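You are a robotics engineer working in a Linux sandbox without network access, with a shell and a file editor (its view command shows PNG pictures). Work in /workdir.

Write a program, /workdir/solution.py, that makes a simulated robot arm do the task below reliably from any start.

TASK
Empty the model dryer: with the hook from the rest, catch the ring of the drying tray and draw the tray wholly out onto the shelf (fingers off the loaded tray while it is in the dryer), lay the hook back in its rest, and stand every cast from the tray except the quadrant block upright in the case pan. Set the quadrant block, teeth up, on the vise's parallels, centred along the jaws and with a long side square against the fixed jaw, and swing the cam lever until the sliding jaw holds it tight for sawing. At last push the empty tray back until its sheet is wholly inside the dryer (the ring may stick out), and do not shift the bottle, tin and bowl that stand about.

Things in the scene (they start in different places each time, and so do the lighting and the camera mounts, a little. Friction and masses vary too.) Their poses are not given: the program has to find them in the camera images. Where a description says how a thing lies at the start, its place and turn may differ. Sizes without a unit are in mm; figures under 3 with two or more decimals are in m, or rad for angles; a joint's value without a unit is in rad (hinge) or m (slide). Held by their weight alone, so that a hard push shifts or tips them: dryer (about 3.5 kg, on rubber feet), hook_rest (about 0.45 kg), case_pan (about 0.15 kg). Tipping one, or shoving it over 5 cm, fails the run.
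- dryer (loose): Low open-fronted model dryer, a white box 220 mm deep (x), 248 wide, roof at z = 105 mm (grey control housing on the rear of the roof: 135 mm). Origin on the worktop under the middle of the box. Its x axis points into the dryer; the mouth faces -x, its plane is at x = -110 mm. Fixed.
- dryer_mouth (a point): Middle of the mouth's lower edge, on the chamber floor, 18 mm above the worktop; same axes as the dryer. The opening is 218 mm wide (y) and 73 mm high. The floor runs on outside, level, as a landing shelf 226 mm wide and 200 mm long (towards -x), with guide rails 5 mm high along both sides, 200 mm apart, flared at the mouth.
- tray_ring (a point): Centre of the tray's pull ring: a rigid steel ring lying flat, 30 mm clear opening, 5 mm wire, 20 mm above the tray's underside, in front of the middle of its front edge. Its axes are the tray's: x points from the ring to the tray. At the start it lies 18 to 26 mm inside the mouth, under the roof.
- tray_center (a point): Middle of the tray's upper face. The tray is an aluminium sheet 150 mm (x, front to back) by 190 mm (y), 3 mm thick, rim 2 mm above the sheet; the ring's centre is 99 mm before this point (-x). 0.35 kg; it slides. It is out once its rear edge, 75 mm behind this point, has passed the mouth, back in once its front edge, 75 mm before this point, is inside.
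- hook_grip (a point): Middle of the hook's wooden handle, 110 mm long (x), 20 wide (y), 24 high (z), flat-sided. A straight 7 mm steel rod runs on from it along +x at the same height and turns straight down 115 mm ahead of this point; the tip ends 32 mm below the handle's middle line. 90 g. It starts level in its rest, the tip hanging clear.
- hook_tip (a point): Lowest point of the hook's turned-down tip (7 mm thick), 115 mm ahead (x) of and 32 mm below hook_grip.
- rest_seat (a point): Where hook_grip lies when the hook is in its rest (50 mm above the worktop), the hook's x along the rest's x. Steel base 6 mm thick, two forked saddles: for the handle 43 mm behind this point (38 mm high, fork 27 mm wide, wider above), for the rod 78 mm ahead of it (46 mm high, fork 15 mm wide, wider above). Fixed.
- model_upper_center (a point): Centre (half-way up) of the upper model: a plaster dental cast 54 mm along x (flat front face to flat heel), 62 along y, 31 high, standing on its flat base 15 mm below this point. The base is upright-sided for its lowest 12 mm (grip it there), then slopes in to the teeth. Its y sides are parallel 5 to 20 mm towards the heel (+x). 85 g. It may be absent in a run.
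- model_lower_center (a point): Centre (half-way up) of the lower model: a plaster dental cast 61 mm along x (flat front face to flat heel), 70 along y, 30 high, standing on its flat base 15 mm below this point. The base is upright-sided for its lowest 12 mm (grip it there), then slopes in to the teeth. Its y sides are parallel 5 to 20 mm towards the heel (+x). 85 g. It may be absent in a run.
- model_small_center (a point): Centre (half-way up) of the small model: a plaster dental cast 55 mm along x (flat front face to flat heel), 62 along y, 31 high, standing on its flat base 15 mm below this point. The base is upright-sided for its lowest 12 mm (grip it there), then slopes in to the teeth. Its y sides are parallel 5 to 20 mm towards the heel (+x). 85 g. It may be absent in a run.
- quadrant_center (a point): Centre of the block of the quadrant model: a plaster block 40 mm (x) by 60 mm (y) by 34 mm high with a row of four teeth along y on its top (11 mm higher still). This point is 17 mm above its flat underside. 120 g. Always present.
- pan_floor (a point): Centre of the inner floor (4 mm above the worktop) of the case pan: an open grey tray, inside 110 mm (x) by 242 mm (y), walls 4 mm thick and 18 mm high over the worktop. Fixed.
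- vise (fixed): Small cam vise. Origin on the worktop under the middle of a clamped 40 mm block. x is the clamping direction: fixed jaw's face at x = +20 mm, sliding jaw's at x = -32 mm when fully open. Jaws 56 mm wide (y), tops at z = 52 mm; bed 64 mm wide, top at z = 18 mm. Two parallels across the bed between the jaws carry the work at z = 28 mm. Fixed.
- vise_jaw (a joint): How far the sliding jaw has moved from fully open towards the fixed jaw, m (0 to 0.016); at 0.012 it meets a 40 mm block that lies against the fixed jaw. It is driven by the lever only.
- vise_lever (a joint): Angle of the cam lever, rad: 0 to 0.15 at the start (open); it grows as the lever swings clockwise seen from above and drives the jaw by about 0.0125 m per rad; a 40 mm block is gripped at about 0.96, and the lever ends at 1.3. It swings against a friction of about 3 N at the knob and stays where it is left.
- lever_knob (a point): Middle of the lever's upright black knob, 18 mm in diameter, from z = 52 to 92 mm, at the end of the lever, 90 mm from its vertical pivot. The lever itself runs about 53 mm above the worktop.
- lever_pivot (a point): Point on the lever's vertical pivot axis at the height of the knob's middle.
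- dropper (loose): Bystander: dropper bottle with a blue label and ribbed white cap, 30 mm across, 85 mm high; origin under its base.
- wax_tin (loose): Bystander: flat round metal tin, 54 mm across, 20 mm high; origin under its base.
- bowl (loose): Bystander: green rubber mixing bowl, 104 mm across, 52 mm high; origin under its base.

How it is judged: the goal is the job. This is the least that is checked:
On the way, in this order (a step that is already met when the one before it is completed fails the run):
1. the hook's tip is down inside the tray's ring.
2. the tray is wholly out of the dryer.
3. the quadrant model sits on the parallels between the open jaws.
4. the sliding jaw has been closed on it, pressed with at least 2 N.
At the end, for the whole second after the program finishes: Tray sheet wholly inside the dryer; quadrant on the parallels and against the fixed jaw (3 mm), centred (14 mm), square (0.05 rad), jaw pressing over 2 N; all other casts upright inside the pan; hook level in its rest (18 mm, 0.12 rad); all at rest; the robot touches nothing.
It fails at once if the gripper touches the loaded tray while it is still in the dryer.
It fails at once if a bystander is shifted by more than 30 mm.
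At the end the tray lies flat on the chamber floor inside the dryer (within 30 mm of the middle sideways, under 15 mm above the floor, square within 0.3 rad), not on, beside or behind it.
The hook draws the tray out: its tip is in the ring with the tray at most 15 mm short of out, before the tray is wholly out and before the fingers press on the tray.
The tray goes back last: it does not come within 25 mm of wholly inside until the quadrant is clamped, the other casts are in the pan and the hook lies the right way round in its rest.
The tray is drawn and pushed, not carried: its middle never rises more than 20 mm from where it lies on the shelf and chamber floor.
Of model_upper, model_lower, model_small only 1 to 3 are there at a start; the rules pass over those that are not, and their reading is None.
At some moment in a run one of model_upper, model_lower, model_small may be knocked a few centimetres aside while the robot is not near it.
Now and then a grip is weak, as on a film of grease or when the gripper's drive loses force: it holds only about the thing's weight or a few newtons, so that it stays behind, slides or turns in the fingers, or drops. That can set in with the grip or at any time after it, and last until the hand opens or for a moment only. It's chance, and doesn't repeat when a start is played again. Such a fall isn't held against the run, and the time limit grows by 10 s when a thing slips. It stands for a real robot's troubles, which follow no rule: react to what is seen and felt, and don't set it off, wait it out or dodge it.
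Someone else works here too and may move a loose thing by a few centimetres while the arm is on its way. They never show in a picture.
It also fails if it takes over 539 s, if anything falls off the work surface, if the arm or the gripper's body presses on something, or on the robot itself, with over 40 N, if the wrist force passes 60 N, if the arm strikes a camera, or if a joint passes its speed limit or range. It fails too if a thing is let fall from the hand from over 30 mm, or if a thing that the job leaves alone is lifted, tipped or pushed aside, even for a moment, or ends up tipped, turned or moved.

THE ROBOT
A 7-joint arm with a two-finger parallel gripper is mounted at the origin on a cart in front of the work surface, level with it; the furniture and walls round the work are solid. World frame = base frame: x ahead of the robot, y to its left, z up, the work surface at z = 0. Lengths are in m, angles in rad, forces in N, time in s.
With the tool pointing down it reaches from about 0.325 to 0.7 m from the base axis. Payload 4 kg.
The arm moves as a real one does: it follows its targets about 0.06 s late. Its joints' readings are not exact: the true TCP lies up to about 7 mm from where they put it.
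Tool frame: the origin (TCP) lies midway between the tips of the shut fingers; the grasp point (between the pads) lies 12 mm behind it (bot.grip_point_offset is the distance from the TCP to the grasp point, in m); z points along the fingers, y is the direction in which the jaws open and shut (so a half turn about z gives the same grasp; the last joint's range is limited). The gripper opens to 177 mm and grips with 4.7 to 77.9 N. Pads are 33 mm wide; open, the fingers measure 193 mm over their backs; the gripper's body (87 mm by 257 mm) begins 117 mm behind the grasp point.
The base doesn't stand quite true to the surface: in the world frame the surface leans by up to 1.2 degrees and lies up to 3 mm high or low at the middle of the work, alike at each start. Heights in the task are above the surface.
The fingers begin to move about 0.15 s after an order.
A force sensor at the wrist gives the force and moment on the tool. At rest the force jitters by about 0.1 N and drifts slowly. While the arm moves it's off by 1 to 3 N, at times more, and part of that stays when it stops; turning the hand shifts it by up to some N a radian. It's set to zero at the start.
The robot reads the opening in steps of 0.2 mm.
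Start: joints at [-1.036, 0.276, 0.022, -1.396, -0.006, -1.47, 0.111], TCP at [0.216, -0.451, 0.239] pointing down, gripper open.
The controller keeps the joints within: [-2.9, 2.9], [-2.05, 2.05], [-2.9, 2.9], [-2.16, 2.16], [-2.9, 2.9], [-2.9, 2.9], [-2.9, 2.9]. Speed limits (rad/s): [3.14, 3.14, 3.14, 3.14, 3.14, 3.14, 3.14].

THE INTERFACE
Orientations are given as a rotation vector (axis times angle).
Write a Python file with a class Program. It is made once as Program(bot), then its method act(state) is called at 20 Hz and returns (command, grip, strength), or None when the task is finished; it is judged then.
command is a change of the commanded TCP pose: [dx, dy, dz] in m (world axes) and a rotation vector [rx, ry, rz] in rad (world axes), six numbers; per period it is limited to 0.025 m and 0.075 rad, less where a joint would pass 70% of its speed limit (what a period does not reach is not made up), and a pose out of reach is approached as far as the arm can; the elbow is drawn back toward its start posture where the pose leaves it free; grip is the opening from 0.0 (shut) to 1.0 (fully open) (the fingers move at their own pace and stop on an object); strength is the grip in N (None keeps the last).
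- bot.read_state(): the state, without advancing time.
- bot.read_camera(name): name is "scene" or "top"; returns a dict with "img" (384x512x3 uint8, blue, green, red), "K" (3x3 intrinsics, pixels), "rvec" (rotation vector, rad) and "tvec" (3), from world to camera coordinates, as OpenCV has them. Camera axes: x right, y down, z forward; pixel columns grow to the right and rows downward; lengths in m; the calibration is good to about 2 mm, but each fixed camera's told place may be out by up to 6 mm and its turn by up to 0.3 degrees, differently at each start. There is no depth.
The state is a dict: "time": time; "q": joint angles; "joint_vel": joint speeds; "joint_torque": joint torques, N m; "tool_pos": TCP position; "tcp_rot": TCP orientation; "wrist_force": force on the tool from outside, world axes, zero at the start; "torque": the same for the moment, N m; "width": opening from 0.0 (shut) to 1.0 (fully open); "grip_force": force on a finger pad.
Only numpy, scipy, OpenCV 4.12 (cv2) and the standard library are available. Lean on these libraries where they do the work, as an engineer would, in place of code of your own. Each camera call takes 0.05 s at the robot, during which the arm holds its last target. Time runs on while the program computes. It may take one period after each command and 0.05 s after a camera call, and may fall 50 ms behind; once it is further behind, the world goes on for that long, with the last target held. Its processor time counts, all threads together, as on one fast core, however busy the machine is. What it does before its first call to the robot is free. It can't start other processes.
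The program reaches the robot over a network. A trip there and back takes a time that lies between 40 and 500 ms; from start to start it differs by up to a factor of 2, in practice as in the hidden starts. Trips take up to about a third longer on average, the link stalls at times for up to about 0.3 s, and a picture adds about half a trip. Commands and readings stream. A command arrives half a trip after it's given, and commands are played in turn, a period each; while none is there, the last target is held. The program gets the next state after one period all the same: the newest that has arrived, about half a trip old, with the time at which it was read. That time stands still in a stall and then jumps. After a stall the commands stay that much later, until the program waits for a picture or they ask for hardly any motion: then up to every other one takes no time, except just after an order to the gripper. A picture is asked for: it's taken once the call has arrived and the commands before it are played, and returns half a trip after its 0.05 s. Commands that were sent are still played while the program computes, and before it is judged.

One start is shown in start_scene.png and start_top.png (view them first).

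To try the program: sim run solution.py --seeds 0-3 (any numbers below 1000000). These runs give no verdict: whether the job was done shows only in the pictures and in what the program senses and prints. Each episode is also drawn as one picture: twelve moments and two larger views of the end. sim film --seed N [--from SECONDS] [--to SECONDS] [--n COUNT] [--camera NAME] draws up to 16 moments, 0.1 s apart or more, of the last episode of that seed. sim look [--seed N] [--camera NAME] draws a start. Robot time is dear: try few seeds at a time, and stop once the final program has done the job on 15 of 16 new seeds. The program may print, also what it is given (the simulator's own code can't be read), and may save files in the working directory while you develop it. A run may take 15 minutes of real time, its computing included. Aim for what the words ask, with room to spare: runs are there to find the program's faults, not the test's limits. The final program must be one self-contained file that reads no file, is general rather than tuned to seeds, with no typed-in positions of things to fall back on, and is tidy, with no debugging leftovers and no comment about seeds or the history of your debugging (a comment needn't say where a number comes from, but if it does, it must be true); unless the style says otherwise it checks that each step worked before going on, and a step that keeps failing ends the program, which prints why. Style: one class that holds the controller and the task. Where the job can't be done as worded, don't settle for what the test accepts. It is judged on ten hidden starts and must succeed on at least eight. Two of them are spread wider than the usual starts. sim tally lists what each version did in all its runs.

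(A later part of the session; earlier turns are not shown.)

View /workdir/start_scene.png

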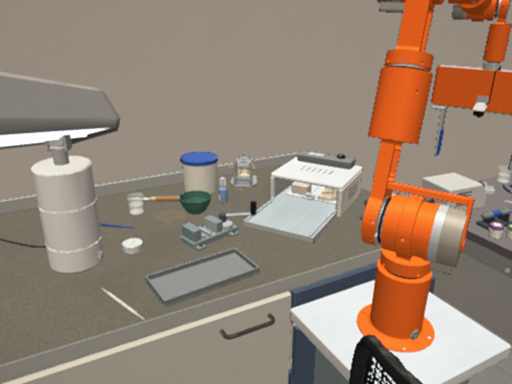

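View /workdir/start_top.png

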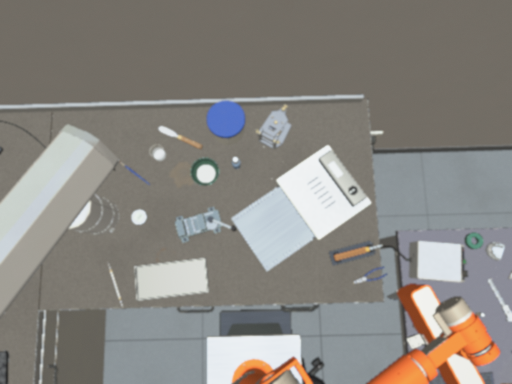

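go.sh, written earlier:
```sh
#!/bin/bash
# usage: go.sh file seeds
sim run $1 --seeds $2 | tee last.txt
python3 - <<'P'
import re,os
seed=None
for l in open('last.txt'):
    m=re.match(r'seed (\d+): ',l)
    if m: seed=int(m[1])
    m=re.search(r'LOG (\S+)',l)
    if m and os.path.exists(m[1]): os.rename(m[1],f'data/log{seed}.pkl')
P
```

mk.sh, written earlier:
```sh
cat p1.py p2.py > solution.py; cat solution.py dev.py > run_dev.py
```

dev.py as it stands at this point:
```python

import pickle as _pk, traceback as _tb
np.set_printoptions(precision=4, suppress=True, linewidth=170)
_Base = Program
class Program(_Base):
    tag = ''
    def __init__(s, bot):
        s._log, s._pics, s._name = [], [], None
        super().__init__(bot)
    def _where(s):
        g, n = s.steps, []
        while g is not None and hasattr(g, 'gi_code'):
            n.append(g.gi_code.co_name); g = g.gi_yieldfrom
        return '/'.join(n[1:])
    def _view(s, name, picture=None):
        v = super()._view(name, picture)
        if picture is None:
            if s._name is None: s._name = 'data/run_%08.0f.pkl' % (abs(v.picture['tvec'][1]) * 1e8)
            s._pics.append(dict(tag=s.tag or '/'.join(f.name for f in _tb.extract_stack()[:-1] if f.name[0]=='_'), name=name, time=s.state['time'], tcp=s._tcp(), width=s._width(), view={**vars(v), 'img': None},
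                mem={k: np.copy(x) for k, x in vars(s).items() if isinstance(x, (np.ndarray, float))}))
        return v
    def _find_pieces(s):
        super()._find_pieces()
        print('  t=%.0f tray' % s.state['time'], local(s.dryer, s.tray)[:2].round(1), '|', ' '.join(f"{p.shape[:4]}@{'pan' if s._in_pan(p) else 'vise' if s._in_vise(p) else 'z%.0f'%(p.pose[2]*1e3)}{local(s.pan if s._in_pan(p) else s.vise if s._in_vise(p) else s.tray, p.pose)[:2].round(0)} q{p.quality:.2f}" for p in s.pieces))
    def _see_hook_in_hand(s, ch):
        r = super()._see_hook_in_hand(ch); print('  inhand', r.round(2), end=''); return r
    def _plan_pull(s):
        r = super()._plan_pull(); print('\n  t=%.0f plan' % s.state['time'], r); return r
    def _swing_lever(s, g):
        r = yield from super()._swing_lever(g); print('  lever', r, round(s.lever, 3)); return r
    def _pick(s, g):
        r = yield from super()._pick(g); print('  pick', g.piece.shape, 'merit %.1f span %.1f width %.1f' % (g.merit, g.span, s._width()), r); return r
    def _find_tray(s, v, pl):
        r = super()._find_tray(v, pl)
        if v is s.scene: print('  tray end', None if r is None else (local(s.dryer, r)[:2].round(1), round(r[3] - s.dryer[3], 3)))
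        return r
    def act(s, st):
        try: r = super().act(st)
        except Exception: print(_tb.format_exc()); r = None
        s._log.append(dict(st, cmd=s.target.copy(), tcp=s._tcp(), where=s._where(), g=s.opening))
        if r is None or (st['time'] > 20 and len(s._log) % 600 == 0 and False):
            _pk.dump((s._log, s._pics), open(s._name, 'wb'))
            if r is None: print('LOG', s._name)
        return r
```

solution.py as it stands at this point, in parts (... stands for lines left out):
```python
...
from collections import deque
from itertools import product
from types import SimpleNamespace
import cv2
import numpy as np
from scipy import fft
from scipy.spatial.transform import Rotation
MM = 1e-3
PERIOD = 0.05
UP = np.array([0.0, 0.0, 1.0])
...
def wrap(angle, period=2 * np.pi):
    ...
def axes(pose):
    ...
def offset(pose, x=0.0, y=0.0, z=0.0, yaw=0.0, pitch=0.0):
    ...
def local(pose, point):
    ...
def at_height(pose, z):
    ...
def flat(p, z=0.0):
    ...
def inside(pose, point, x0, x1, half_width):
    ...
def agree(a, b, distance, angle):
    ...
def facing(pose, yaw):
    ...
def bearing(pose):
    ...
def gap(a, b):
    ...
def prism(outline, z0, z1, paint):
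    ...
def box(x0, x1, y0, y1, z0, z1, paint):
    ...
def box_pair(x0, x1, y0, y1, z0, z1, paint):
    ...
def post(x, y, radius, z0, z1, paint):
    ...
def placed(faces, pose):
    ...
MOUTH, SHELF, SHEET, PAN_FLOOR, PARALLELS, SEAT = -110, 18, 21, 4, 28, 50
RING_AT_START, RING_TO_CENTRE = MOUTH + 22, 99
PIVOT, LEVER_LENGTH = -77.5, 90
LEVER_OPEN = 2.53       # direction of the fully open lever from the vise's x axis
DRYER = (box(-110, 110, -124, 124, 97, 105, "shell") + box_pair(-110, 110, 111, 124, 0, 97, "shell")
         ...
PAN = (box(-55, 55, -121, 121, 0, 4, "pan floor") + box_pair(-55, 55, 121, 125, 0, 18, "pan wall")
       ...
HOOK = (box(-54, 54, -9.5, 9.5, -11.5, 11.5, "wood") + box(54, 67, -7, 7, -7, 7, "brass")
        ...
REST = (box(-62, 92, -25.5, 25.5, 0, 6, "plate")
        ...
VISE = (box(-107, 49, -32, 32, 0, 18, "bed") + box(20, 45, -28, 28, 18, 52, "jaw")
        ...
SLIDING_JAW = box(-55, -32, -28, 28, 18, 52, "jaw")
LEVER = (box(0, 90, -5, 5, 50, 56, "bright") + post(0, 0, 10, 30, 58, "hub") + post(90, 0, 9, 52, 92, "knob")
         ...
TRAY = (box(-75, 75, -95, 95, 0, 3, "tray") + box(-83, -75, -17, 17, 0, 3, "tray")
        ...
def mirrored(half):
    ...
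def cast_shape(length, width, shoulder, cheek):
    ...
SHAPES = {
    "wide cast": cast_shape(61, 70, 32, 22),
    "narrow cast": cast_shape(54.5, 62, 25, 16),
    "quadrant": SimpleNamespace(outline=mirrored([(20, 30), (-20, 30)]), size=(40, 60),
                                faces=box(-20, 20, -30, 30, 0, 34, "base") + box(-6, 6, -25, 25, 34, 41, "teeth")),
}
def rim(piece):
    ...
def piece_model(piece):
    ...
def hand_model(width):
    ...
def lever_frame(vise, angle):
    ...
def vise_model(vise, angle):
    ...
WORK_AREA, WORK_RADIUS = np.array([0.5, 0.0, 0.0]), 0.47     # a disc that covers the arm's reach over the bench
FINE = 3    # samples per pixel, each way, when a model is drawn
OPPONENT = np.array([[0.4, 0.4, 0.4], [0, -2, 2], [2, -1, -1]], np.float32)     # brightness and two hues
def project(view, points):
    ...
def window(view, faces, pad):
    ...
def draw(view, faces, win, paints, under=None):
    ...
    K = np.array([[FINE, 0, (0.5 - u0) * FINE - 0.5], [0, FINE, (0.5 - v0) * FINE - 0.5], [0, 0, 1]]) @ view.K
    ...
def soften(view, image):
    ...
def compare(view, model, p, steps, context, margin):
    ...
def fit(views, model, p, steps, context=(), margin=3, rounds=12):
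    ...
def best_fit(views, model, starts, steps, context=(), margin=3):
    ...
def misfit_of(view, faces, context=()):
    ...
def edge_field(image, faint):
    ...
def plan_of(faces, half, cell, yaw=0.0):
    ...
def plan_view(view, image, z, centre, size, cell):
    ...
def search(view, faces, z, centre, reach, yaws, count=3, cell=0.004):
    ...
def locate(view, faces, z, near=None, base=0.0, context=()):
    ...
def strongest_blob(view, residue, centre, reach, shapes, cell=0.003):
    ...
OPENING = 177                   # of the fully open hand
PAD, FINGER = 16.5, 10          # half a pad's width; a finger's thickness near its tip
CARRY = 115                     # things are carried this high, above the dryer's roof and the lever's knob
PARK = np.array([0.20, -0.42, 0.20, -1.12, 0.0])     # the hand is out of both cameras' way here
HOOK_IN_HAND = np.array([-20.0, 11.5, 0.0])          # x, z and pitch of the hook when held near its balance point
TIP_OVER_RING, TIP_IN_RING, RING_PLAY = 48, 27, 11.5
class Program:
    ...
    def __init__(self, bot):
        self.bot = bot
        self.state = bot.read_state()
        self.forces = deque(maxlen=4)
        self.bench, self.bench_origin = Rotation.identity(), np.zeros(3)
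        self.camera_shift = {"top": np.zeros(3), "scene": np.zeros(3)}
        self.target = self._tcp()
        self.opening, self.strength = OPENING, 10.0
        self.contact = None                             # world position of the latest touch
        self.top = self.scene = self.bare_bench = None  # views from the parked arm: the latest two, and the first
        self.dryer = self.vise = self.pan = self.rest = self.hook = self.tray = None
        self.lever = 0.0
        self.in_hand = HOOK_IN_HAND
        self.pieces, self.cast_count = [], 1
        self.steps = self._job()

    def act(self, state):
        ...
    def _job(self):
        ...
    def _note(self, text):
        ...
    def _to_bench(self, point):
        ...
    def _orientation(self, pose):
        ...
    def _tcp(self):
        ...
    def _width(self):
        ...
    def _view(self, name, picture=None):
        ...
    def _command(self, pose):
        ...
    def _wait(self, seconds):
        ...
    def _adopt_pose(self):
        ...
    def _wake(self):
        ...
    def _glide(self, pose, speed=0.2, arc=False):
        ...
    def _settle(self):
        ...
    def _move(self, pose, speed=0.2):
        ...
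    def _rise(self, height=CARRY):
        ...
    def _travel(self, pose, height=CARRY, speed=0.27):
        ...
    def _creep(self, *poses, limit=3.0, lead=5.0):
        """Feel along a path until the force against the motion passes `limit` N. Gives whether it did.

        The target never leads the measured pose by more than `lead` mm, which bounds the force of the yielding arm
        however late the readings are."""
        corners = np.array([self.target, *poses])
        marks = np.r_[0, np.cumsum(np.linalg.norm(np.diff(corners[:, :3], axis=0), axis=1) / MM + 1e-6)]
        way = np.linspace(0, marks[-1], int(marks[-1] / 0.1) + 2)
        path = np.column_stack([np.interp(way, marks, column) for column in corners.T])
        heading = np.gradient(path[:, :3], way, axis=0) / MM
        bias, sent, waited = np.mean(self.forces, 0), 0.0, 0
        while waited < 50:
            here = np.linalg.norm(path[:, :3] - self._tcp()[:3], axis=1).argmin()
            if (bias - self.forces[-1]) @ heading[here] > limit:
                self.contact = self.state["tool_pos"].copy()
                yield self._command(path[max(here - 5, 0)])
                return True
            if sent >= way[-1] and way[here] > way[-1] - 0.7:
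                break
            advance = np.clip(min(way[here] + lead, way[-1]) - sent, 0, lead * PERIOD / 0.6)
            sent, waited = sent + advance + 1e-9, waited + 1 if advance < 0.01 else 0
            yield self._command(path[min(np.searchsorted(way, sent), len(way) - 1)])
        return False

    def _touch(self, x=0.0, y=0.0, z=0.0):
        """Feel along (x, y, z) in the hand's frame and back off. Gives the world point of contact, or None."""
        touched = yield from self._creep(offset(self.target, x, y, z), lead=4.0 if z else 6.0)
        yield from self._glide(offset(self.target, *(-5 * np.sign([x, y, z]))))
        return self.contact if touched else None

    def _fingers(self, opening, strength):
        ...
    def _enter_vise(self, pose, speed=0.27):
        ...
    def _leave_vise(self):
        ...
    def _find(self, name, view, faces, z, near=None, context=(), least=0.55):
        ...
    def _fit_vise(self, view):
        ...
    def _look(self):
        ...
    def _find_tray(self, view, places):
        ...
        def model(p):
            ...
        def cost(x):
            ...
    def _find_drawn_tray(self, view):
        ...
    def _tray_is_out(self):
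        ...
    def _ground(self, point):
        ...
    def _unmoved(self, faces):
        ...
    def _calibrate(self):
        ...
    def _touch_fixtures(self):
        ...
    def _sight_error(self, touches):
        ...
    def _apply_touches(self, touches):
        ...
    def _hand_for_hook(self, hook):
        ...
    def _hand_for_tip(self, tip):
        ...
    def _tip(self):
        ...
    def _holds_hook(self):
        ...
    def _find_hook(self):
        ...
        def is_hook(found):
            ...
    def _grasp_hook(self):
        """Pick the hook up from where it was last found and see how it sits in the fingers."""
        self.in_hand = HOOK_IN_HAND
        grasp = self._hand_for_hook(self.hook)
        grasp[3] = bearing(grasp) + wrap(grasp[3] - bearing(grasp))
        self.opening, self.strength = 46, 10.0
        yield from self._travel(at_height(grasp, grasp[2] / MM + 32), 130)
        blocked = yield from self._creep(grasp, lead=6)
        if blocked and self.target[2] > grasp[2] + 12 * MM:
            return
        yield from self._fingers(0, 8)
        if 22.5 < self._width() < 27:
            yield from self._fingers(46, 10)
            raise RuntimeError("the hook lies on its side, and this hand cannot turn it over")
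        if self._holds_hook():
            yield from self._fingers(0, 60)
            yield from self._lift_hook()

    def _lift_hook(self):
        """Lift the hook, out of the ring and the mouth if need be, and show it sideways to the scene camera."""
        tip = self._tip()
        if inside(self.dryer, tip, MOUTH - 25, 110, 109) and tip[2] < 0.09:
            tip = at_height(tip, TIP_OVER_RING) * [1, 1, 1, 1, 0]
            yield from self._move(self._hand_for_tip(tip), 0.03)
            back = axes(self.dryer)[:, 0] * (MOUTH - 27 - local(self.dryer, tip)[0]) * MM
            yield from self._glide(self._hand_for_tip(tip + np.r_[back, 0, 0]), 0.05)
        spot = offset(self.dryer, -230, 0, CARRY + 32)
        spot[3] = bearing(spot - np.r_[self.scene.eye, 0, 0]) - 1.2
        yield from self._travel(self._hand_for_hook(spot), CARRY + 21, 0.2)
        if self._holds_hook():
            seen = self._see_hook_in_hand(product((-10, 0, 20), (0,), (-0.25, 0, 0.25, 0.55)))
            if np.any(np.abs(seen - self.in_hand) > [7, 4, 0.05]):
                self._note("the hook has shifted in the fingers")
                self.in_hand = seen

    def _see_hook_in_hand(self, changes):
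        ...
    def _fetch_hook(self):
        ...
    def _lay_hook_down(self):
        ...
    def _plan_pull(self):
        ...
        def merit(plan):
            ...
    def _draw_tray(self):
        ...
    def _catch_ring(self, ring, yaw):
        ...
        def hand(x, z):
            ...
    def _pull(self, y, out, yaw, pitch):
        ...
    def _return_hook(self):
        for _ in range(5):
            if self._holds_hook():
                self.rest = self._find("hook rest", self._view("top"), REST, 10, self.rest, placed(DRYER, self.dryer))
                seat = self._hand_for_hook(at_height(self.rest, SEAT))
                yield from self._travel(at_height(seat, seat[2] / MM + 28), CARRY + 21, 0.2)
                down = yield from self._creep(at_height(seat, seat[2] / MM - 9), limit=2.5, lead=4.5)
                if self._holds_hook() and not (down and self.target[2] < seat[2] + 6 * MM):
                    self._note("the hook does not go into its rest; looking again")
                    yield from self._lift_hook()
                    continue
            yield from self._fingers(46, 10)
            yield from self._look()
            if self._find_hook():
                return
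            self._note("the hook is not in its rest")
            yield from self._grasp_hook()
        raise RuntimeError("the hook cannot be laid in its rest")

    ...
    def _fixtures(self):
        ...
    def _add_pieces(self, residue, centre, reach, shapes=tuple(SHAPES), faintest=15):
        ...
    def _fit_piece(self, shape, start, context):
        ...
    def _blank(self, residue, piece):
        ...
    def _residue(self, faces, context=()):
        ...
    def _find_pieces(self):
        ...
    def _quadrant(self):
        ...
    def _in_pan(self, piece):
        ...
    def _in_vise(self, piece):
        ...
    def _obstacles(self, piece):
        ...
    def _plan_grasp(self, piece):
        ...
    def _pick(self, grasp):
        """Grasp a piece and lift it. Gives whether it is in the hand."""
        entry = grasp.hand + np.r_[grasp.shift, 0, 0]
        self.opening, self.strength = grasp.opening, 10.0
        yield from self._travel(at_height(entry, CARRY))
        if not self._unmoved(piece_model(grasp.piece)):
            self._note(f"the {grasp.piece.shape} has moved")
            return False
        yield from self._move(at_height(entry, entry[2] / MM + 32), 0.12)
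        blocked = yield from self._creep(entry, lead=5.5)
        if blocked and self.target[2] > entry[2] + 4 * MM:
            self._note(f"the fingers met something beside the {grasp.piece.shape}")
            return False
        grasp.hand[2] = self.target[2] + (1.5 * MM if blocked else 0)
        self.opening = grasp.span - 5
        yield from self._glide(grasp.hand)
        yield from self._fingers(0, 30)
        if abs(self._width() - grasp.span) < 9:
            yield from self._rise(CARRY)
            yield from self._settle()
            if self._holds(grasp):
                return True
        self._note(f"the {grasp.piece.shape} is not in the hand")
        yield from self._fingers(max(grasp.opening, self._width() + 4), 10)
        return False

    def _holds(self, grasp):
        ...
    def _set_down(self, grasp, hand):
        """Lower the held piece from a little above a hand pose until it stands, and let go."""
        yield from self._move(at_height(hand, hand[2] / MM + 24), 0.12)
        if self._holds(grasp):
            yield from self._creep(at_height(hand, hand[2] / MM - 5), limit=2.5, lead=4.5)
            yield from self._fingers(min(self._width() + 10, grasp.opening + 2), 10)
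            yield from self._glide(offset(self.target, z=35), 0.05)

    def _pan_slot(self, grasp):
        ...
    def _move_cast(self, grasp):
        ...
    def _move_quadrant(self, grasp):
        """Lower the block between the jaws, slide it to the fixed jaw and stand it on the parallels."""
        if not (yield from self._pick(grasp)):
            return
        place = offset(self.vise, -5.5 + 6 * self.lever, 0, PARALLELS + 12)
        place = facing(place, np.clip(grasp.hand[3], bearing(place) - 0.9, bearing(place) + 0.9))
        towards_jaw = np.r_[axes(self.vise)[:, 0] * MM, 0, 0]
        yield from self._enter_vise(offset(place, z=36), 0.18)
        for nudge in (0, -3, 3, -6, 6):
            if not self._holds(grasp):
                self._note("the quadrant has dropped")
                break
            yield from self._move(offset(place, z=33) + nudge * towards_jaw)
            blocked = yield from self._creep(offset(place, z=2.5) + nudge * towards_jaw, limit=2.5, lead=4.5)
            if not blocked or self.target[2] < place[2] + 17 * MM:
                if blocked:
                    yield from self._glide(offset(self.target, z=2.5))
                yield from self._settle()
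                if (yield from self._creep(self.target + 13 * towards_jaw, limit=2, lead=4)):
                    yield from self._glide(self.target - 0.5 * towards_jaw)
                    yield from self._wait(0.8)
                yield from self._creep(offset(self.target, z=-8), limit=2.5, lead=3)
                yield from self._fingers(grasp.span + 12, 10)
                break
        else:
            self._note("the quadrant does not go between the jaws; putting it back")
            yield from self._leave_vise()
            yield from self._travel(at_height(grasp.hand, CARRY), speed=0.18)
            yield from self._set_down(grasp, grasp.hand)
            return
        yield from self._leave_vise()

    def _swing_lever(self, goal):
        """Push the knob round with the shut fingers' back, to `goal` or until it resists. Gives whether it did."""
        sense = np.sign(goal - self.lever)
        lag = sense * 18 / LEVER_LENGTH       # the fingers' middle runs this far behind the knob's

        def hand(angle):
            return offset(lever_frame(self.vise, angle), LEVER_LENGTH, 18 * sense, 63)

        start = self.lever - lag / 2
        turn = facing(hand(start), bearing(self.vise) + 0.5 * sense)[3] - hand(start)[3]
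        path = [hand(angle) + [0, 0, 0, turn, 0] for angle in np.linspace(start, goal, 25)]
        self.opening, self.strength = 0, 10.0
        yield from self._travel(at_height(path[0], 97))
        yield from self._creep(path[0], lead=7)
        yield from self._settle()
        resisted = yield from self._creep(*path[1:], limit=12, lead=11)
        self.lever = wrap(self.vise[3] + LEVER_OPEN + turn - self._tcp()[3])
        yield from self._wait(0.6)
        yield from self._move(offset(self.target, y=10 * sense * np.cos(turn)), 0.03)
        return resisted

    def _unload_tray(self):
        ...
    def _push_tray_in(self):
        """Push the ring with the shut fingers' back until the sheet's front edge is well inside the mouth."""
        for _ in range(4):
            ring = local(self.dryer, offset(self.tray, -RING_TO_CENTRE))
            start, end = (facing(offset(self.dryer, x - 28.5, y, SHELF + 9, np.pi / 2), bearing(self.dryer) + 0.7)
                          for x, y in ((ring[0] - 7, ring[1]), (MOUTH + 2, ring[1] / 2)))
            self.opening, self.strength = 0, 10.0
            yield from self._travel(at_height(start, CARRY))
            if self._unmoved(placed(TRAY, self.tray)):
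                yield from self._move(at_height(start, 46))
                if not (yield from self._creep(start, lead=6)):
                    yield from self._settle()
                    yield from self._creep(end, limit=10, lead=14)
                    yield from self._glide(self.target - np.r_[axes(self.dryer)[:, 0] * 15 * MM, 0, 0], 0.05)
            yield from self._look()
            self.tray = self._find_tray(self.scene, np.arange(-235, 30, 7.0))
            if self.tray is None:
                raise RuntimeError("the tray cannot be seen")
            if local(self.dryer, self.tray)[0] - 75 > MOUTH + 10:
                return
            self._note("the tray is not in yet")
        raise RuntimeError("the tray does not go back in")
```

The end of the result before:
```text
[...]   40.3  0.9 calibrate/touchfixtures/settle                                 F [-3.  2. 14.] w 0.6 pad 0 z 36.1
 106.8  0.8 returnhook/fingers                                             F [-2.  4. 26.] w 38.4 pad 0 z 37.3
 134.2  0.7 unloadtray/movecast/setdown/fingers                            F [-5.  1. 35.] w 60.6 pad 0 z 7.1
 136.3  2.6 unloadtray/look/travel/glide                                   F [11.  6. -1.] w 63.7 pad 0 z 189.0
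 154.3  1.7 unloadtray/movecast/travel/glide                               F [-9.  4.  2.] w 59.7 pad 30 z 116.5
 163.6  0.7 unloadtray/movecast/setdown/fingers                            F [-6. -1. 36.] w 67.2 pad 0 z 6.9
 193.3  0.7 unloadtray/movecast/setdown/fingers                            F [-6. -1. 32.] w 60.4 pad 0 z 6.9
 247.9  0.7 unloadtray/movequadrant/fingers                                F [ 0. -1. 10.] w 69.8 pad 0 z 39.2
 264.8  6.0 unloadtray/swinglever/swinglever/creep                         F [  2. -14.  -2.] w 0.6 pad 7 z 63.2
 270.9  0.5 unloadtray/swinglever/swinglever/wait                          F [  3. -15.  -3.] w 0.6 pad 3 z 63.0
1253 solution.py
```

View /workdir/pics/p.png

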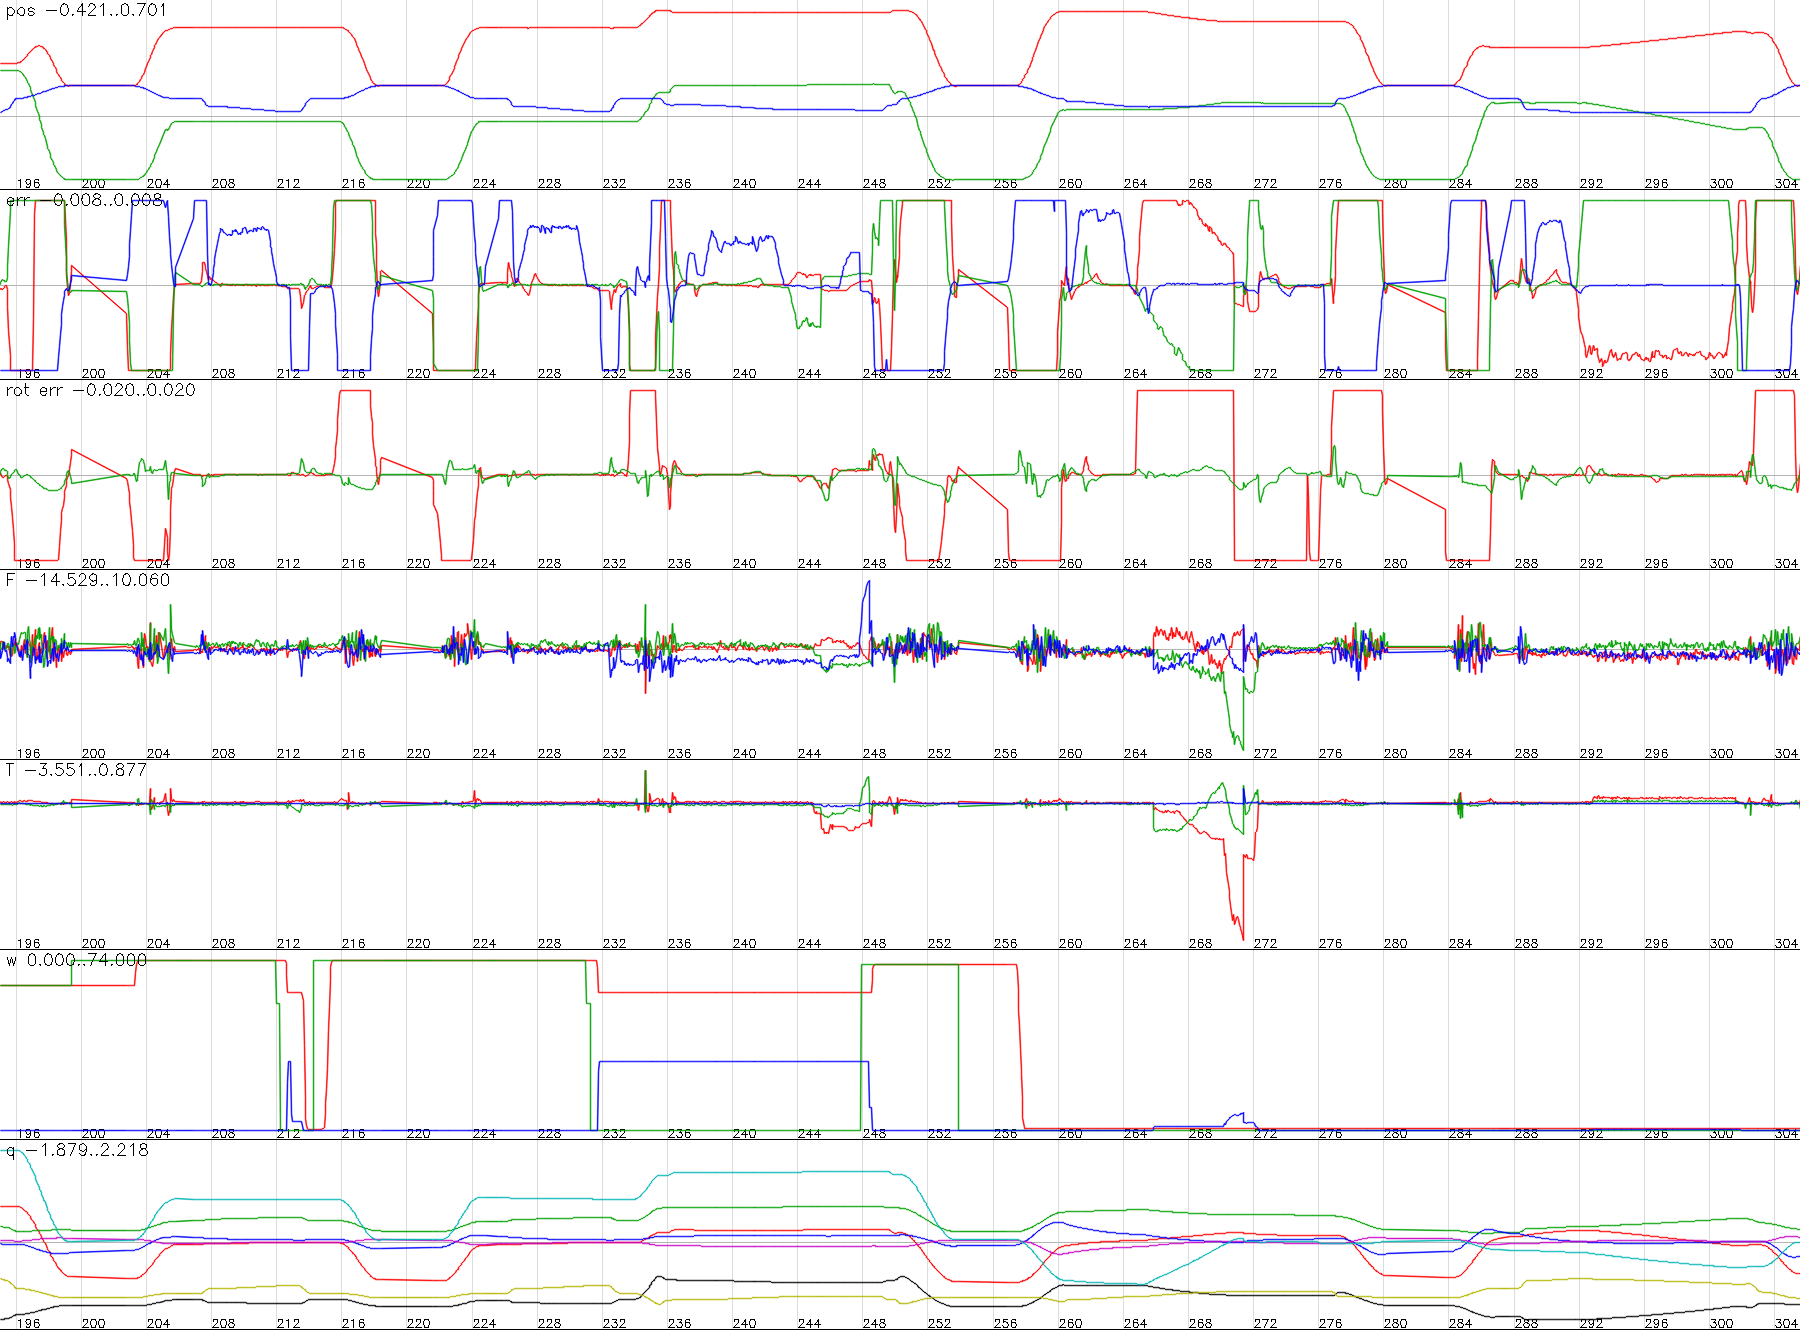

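```bash
cd /workdir; python3 - <<'E'
s=open('p2.py').read()
def rep(a,b,n=1):
    global s
    assert s.count(a)>=1,a
    s=s.replace(a,b)
rep('''                yield self._command(path[max(here - 5, 0)])
''','''                relief = path[max(here - 5, 0)]
                for pose in np.linspace(self.target, relief, 2 + int(np.abs(relief - self.target)[3:].max() / 0.04))[1:]:
                    yield self._command(pose)
''')
rep('''    def _touch(self''','''    def _lower(self, pose, beyond):
        """Lower a held thing to a pose and, more gently, up to `beyond` mm further. Gives whether it came to stand."""
        above, below = (at_height(pose, pose[2] / MM + z) for z in (2, -beyond))
        if self.target[2] > above[2] + MM and (yield from self._creep(above, limit=2.5, lead=4.5)):
            return True
        return (yield from self._creep(below, limit=2.5, lead=2.2))

    def _touch(self''')
rep("yield from self._creep(at_height(hand, hand[2] / MM - 5), limit=2.5, lead=4.5)","yield from self._lower(hand, 5)")
rep("down = yield from self._creep(at_height(seat, seat[2] / MM - 9), limit=2.5, lead=4.5)","down = yield from self._lower(seat, 9)")
rep("yield from self._creep(offset(self.target, z=-8), limit=2.5, lead=3)","yield from self._creep(offset(self.target, z=-8), limit=2.5, lead=2.2)")
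rep("blocked = yield from self._creep(grasp, lead=6)","blocked = yield from self._creep(grasp)")
rep("self._creep(entry, lead=5.5)","self._creep(entry)")
rep("self._creep(path[0], lead=7)","self._creep(path[0])")
rep("self._creep(start, lead=6)","self._creep(start)")
rep("at_height(path[0], 97)","at_height(path[0], 96)")
rep('''            if np.any(np.abs(seen - self.in_hand) > [7, 4, 0.05]):
                self._note("the hook has shifted in the fingers")
                self.in_hand = seen
''','''            if np.any(np.abs(seen - self.in_hand) > [9, 4, 0.05]):
                self._note("the hook has shifted in the fingers")
                self.in_hand = seen
            self.in_hand = np.r_[seen[0], self.in_hand[1:]]
''')
rep('''            yield from self._fingers(0, 60)
            yield from self._lift_hook()
''','''            yield from self._fingers(0, 60)
            yield from self._lift_hook()
            if self.rest_error is None and self._holds_hook() and gap(self.hook, self.rest) < 12:
                self.rest_error = np.clip(self.in_hand[0] - HOOK_IN_HAND[0], -6, 6)
''')
rep("seat = self._hand_for_hook(at_height(self.rest, SEAT))","seat = self._hand_for_hook(offset(self.rest, (self.rest_error or 0) - 2.5, 0, SEAT))")
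rep("        self.in_hand = HOOK_IN_HAND\n        self.pieces","        self.in_hand = HOOK_IN_HAND\n        self.rest_error = None                          # how much further along its x the rest is than it seems\n        self.pieces")
open('p2.py','w').write(s)
s=open('dev.py').read()
s=s.replace("        s._log.append(","""        weak = s.opening == 0 and s.strength >= 30 and s._width() > 10 and st['grip_force'] < .5 * s.strength and any(l['grip_force'] > .9 * s.strength for l in s._log[-3:])
        if weak and s._log[-1]['grip_force'] > .5 * s.strength: print('  WEAK at %.1f' % st['time'], s._where(), round(st['grip_force'], 1))
        s._log.append(""")
s=s.replace("    def act(s, st):","""    def _find_hook(s):
        r = super()._find_hook(); print('  hook', r, local(s.rest, s.hook).round(1), round(s.hook[3] - s.rest[3], 2)); return r
    def act(s, st):""")
open('dev.py','w').write(s)
E
sh mk.sh; time ./go.sh run_dev.py 2-5
```

```text
seed 2: ran (424.87 s, 32.08 s of it while the program computed)
  peaks (forces smoothed over 0.04 s; joint_speed as a share of its limit): {'wrist_N': 22.1, 'joint_speed': 0.46}; upsets: ['model_small knocked at 58.7 s', 'case_pan was moved 19 mm at 87.6 s']
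  printed:
      hook True [ 0.2  0.2 50. ] -0.0
      inhand [-18.03   8.4   -0.02]
      t=65 plan (28, 0, 0)
      inhand [-16.72   9.22   0.01]  inhand [-18.61  10.59   0.01]  inhand [-18.86  10.53   0.  ]  inhand [-19.85  10.55  -0.  ]  inhand [-18.16  10.99   0.  ]  inhand [-16.87   9.36  -0.01]  hook True [-3.4 -2.2 50. ] -0.01
    111 s: the case pan has moved by 19 mm
      t=111 tray [-212.1   -1.2] | narr@z21[-42. -58.] q0.74 narr@z21[ 41. -47.] q0.77 quad@z21[-37.  47.] q0.57
      pick narrow cast merit 5.0 span 54.5 width 53.6 True
      t=142 tray [-212.3   -1.3] | narr@z21[ 41. -47.] q0.78 quad@z21[-37.  47.] q0.57 narr@pan[ 1. 79.] q0.76
      pick narrow cast merit 5.0 span 54.5 width 52.9 True
      t=174 tray [-212.3   -1.3] | quad@z21[-37.  47.] q0.58 narr@pan[ 1. 79.] q0.76 narr@pan[-2. 14.] q0.70
      pick quadrant merit 5.0 span 60.0 width 60.0 True
      t=211 tray [-212.3   -1.3] | narr@pan[ 0. 79.] q0.76 narr@pan[-1. 14.] q0.70 quad@z28[-257.  221.] q0.64
    222 s: the fingers met something beside the quadrant
      pick quadrant merit -8.3 span 60.0 width 63.0 False
      t=227 tray [-212.3   -1.3] | narr@pan[ 1. 79.] q0.76 narr@pan[-2. 14.] q0.70 quad@z28[-257.  221.] q0.64
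    238 s: the fingers met something beside the quadrant
      pick quadrant merit -8.3 span 60.0 width 63.0 False
      t=243 tray [-212.3   -1.3] | narr@pan[ 1. 79.] q0.76 narr@pan[-1. 14.] q0.70 quad@z28[-257.  221.] q0.64
    254 s: the fingers met something beside the quadrant
      pick quadrant merit -8.3 span 60.0 width 63.0 False
      t=259 tray [-212.3   -1.3] | narr@pan[ 0. 79.] q0.76 narr@pan[-2. 14.] q0.70 quad@z28[-257.  221.] q0.64
    270 s: the fingers met something beside the quadrant
      pick quadrant merit -8.3 span 60.0 width 63.0 False
      t=275 tray [-212.3   -1.3] | narr@pan[ 1. 79.] q0.76 narr@pan[-2. 14.] q0.70 quad@z28[-257.  221.] q0.64
    286 s: the fingers met something beside the quadrant
      pick quadrant merit -8.3 span 60.0 width 63.0 False
      t=291 tray [-212.3   -1.3] | narr@pan[ 1. 79.] q0.77 narr@pan[-2. 14.] q0.70 quad@z28[-257.  221.] q0.64
    303 s: the fingers met something beside the quadrant
      pick quadrant merit -8.3 span 60.0 width 63.0 False
      t=308 tray [-212.3   -1.3] | narr@pan[ 1. 79.] q0.76 narr@pan[-1. 14.] q0.70 quad@z28[-257.  221.] q0.64
    319 s: the fingers met something beside the quadrant
      pick quadrant merit -8.3 span 60.0 width 63.0 False
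      t=324 tray [-212.3   -1.3] | narr@pan[ 0. 79.] q0.76 narr@pan[-1. 14.] q0.69 quad@z28[-257.  221.] q0.64
    335 s: the fingers met something beside the quadrant
      pick quadrant merit -8.3 span 60.0 width 63.0 False
      t=340 tray [-212.3   -1.3] | narr@pan[ 1. 79.] q0.76 narr@pan[-2. 14.] q0.70 quad@z28[-257.  221.] q0.65
    351 s: the fingers met something beside the quadrant
      pick quadrant merit -8.2 span 60.0 width 63.0 False
      t=356 tray [-212.3   -1.3] | narr@pan[ 0. 79.] q0.76 narr@pan[-2. 14.] q0.70 quad@z28[-257.  221.] q0.64
    368 s: the fingers met something beside the quadrant
      pick quadrant merit -8.2 span 60.0 width 63.0 False
      t=373 tray [-212.3   -1.3] | narr@pan[ 1. 79.] q0.75 narr@pan[-2. 14.] q0.70 quad@z28[-257.  221.] q0.64
    384 s: the fingers met something beside the quadrant
      pick quadrant merit -8.2 span 60.0 width 63.0 False
      t=389 tray [-212.3   -1.3] | narr@pan[ 0. 79.] q0.76 narr@pan[-2. 14.] q0.70 quad@z28[-257.  221.] q0.65
    400 s: the fingers met something beside the quadrant
      pick quadrant merit -8.1 span 60.0 width 63.0 False
      t=405 tray [-212.3   -1.3] | narr@pan[ 1. 79.] q0.76 narr@pan[-2. 14.] q0.70 quad@z28[-257.  221.] q0.65
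    417 s: the fingers met something beside the quadrant
      pick quadrant merit -8.2 span 60.0 width 63.0 False
    Stopped after 421 s: the pieces do not get to their places.
    LOG data/run_63039539.pkl
seed 3: ran (278.5 s, 16.69 s of it while the program computed)
  peaks (forces smoothed over 0.04 s; joint_speed as a share of its limit): {'wrist_N': 20.4, 'joint_speed': 0.39}; upsets: ['case_pan was moved 25 mm at 30.0 s', 'model_small knocked at 36.8 s']
  printed:
      hook True [-1.6 -0.1 50. ] 0.0
    66 s: the hook is not in the hand; looking for it
      hook True [-2.1 -2.  50. ] -0.0
      inhand [-19.82  11.26  -0.02]
      t=83 plan (28, 0.45, 0)
      inhand [-19.73  13.07   0.02]  inhand [-24.5   17.02  -0.01]  inhand [-20.15  12.81   0.03]  inhand [-20.27  11.82   0.02]  inhand [-20.39  11.71   0.03]  inhand [-19.7   11.51  -0.02]  hook True [-2.  -1.4 50. ] -0.01
      t=128 tray [-210.8    0.1] | narr@z21[  1. -39.] q0.74 narr@z21[-36.  43.] q0.81 quad@z21[-48. -42.] q0.51
      pick narrow cast merit 5.0 span 54.5 width 53.2 True
      t=159 tray [-210.8    0.1] | narr@z21[  0. -39.] q0.74 quad@z21[-48. -42.] q0.52 narr@pan[  2. -83.] q0.77
      pick narrow cast merit 5.0 span 54.5 width 53.6 True
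      t=189 tray [-210.8    0.1] | quad@z21[-48. -44.] q0.49 narr@pan[  2. -13.] q0.79 narr@pan[  2. -82.] q0.75
      pick quadrant merit 5.0 span 60.0 width 59.8 True
      t=224 tray [-210.9    0.2] | narr@pan[  2. -12.] q0.79 narr@pan[  2. -83.] q0.75 quad@vise[-2. -2.] q0.80
      lever True 1.107
      t=250 tray [-210.9    0.2] | narr@pan[  2. -13.] q0.79 narr@pan[  2. -83.] q0.76 quad@vise[-2. -2.] q0.70
      hook True [-2.1 -1.4 50. ] -0.01
      tray end (array([-5.1,  0.1]), np.float64(-0.007))
    Done after 275 s.
    LOG data/run_62744768.pkl
seed 4: ran (293.14 s, 15.87 s of it while the program computed)
  peaks (forces smoothed over 0.04 s; joint_speed as a share of its limit): {'wrist_N': 25.21, 'joint_speed': 0.39}
  printed:
      hook True [ 1.3 -0.1 50. ] 0.0
      inhand [-17.15   9.7   -0.03]
      t=73 plan (13, -0.45, 0.25)
      inhand [-15.25  11.6   -0.07]  inhand [-15.8   11.12  -0.01]  inhand [-16.76  10.86  -0.05]  inhand [-13.5   10.77  -0.05]  inhand [-17.46  10.59  -0.06]  inhand [-14.8    8.98  -0.02]  hook True [-3.2 -1.3 50. ] -0.01
      t=124 tray [-194.4   -1.1] | narr@z21[40. 48.] q0.81 wide@z21[ 36. -44.] q0.76 quad@z21[-36.  46.] q0.59
      pick narrow cast merit 5.0 span 54.5 width 53.8 True
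      t=159 tray [-194.5   -1.2] | wide@z21[ 36. -44.] q0.77 quad@z21[-36.  46.] q0.58 narr@pan[-6. 79.] q0.76
      pick wide cast merit 5.0 span 61.0 width 59.7 True
      t=195 tray [-194.6   -1.2] | quad@z21[-36.  46.] q0.59 narr@pan[-6. 79.] q0.74 wide@pan[-7.  4.] q0.74
      pick quadrant merit 5.0 span 60.0 width 59.8 True
      t=233 tray [-194.6   -1.2] | narr@pan[-6. 79.] q0.74 wide@pan[-6.  3.] q0.75 quad@vise[-3. -4.] q0.77
      lever True 1.088
      t=260 tray [-194.6   -1.2] | narr@pan[-6. 78.] q0.73 wide@pan[-7.  4.] q0.75 quad@vise[-2. -4.] q0.68
      hook True [-3.4 -1.3 50. ] -0.01
      tray end (array([-9.1, -0.6]), np.float64(0.01))
    Done after 289 s.
    LOG data/run_64983890.pkl
seed 5: ran (250.88 s, 12.22 s of it while the program computed)
  peaks (forces smoothed over 0.04 s; joint_speed as a share of its limit): {'wrist_N': 23.48, 'joint_speed': 0.4}; upsets: ['model_lower knocked at 24.4 s']
  printed:
      hook True [-1.  -0.1 50. ] -0.0
      inhand [-18.18  10.17  -0.03]
      t=70 plan (28, 0, 0)
      inhand [-14.72  11.19   0.01]  inhand [-10.38  10.89  -0.  ]  inhand [-14.12  10.48  -0.01]  inhand [-16.02  10.41  -0.01]  inhand [-13.12   9.58  -0.01]  inhand [-16.77  11.03  -0.03]  hook True [-3.1  0.6 50. ] -0.01
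      t=121 tray [-209.2    0.5] | wide@z21[37. 62.] q0.71 quad@z21[ 36. -43.] q0.58
      pick wide cast merit 5.0 span 61.0 width 59.7 True
      t=153 tray [-209.2    0.8] | quad@z21[ 36. -43.] q0.62 wide@pan[-5. 78.] q0.71
      pick quadrant merit 5.0 span 60.0 width 60.0 True
      t=192 tray [-209.3    0.8] | wide@pan[-5. 78.] q0.70 quad@vise[-3. -6.] q0.82
      lever True 1.1
      t=219 tray [-209.3    0.8] | wide@pan[-5. 78.] q0.70 quad@vise[-2. -6.] q0.81
      hook True [-3.1  0.6 50. ] -0.01
      tray end (array([-7.1,  1.8]), np.float64(0.025))
    Done after 246 s.
    LOG data/run_63670828.pkl
seed 2 drawn, picture: /workdir/pics/film_28_2.png
seed 3 drawn, picture: /workdir/pics/film_28_3.png
seed 4 drawn, picture: /workdir/pics/film_28_4.png
seed 5 drawn, picture: /workdir/pics/film_28_5.png
4 run

real	10m12.718s
user	0m0.043s
sys	0m0.033s
```

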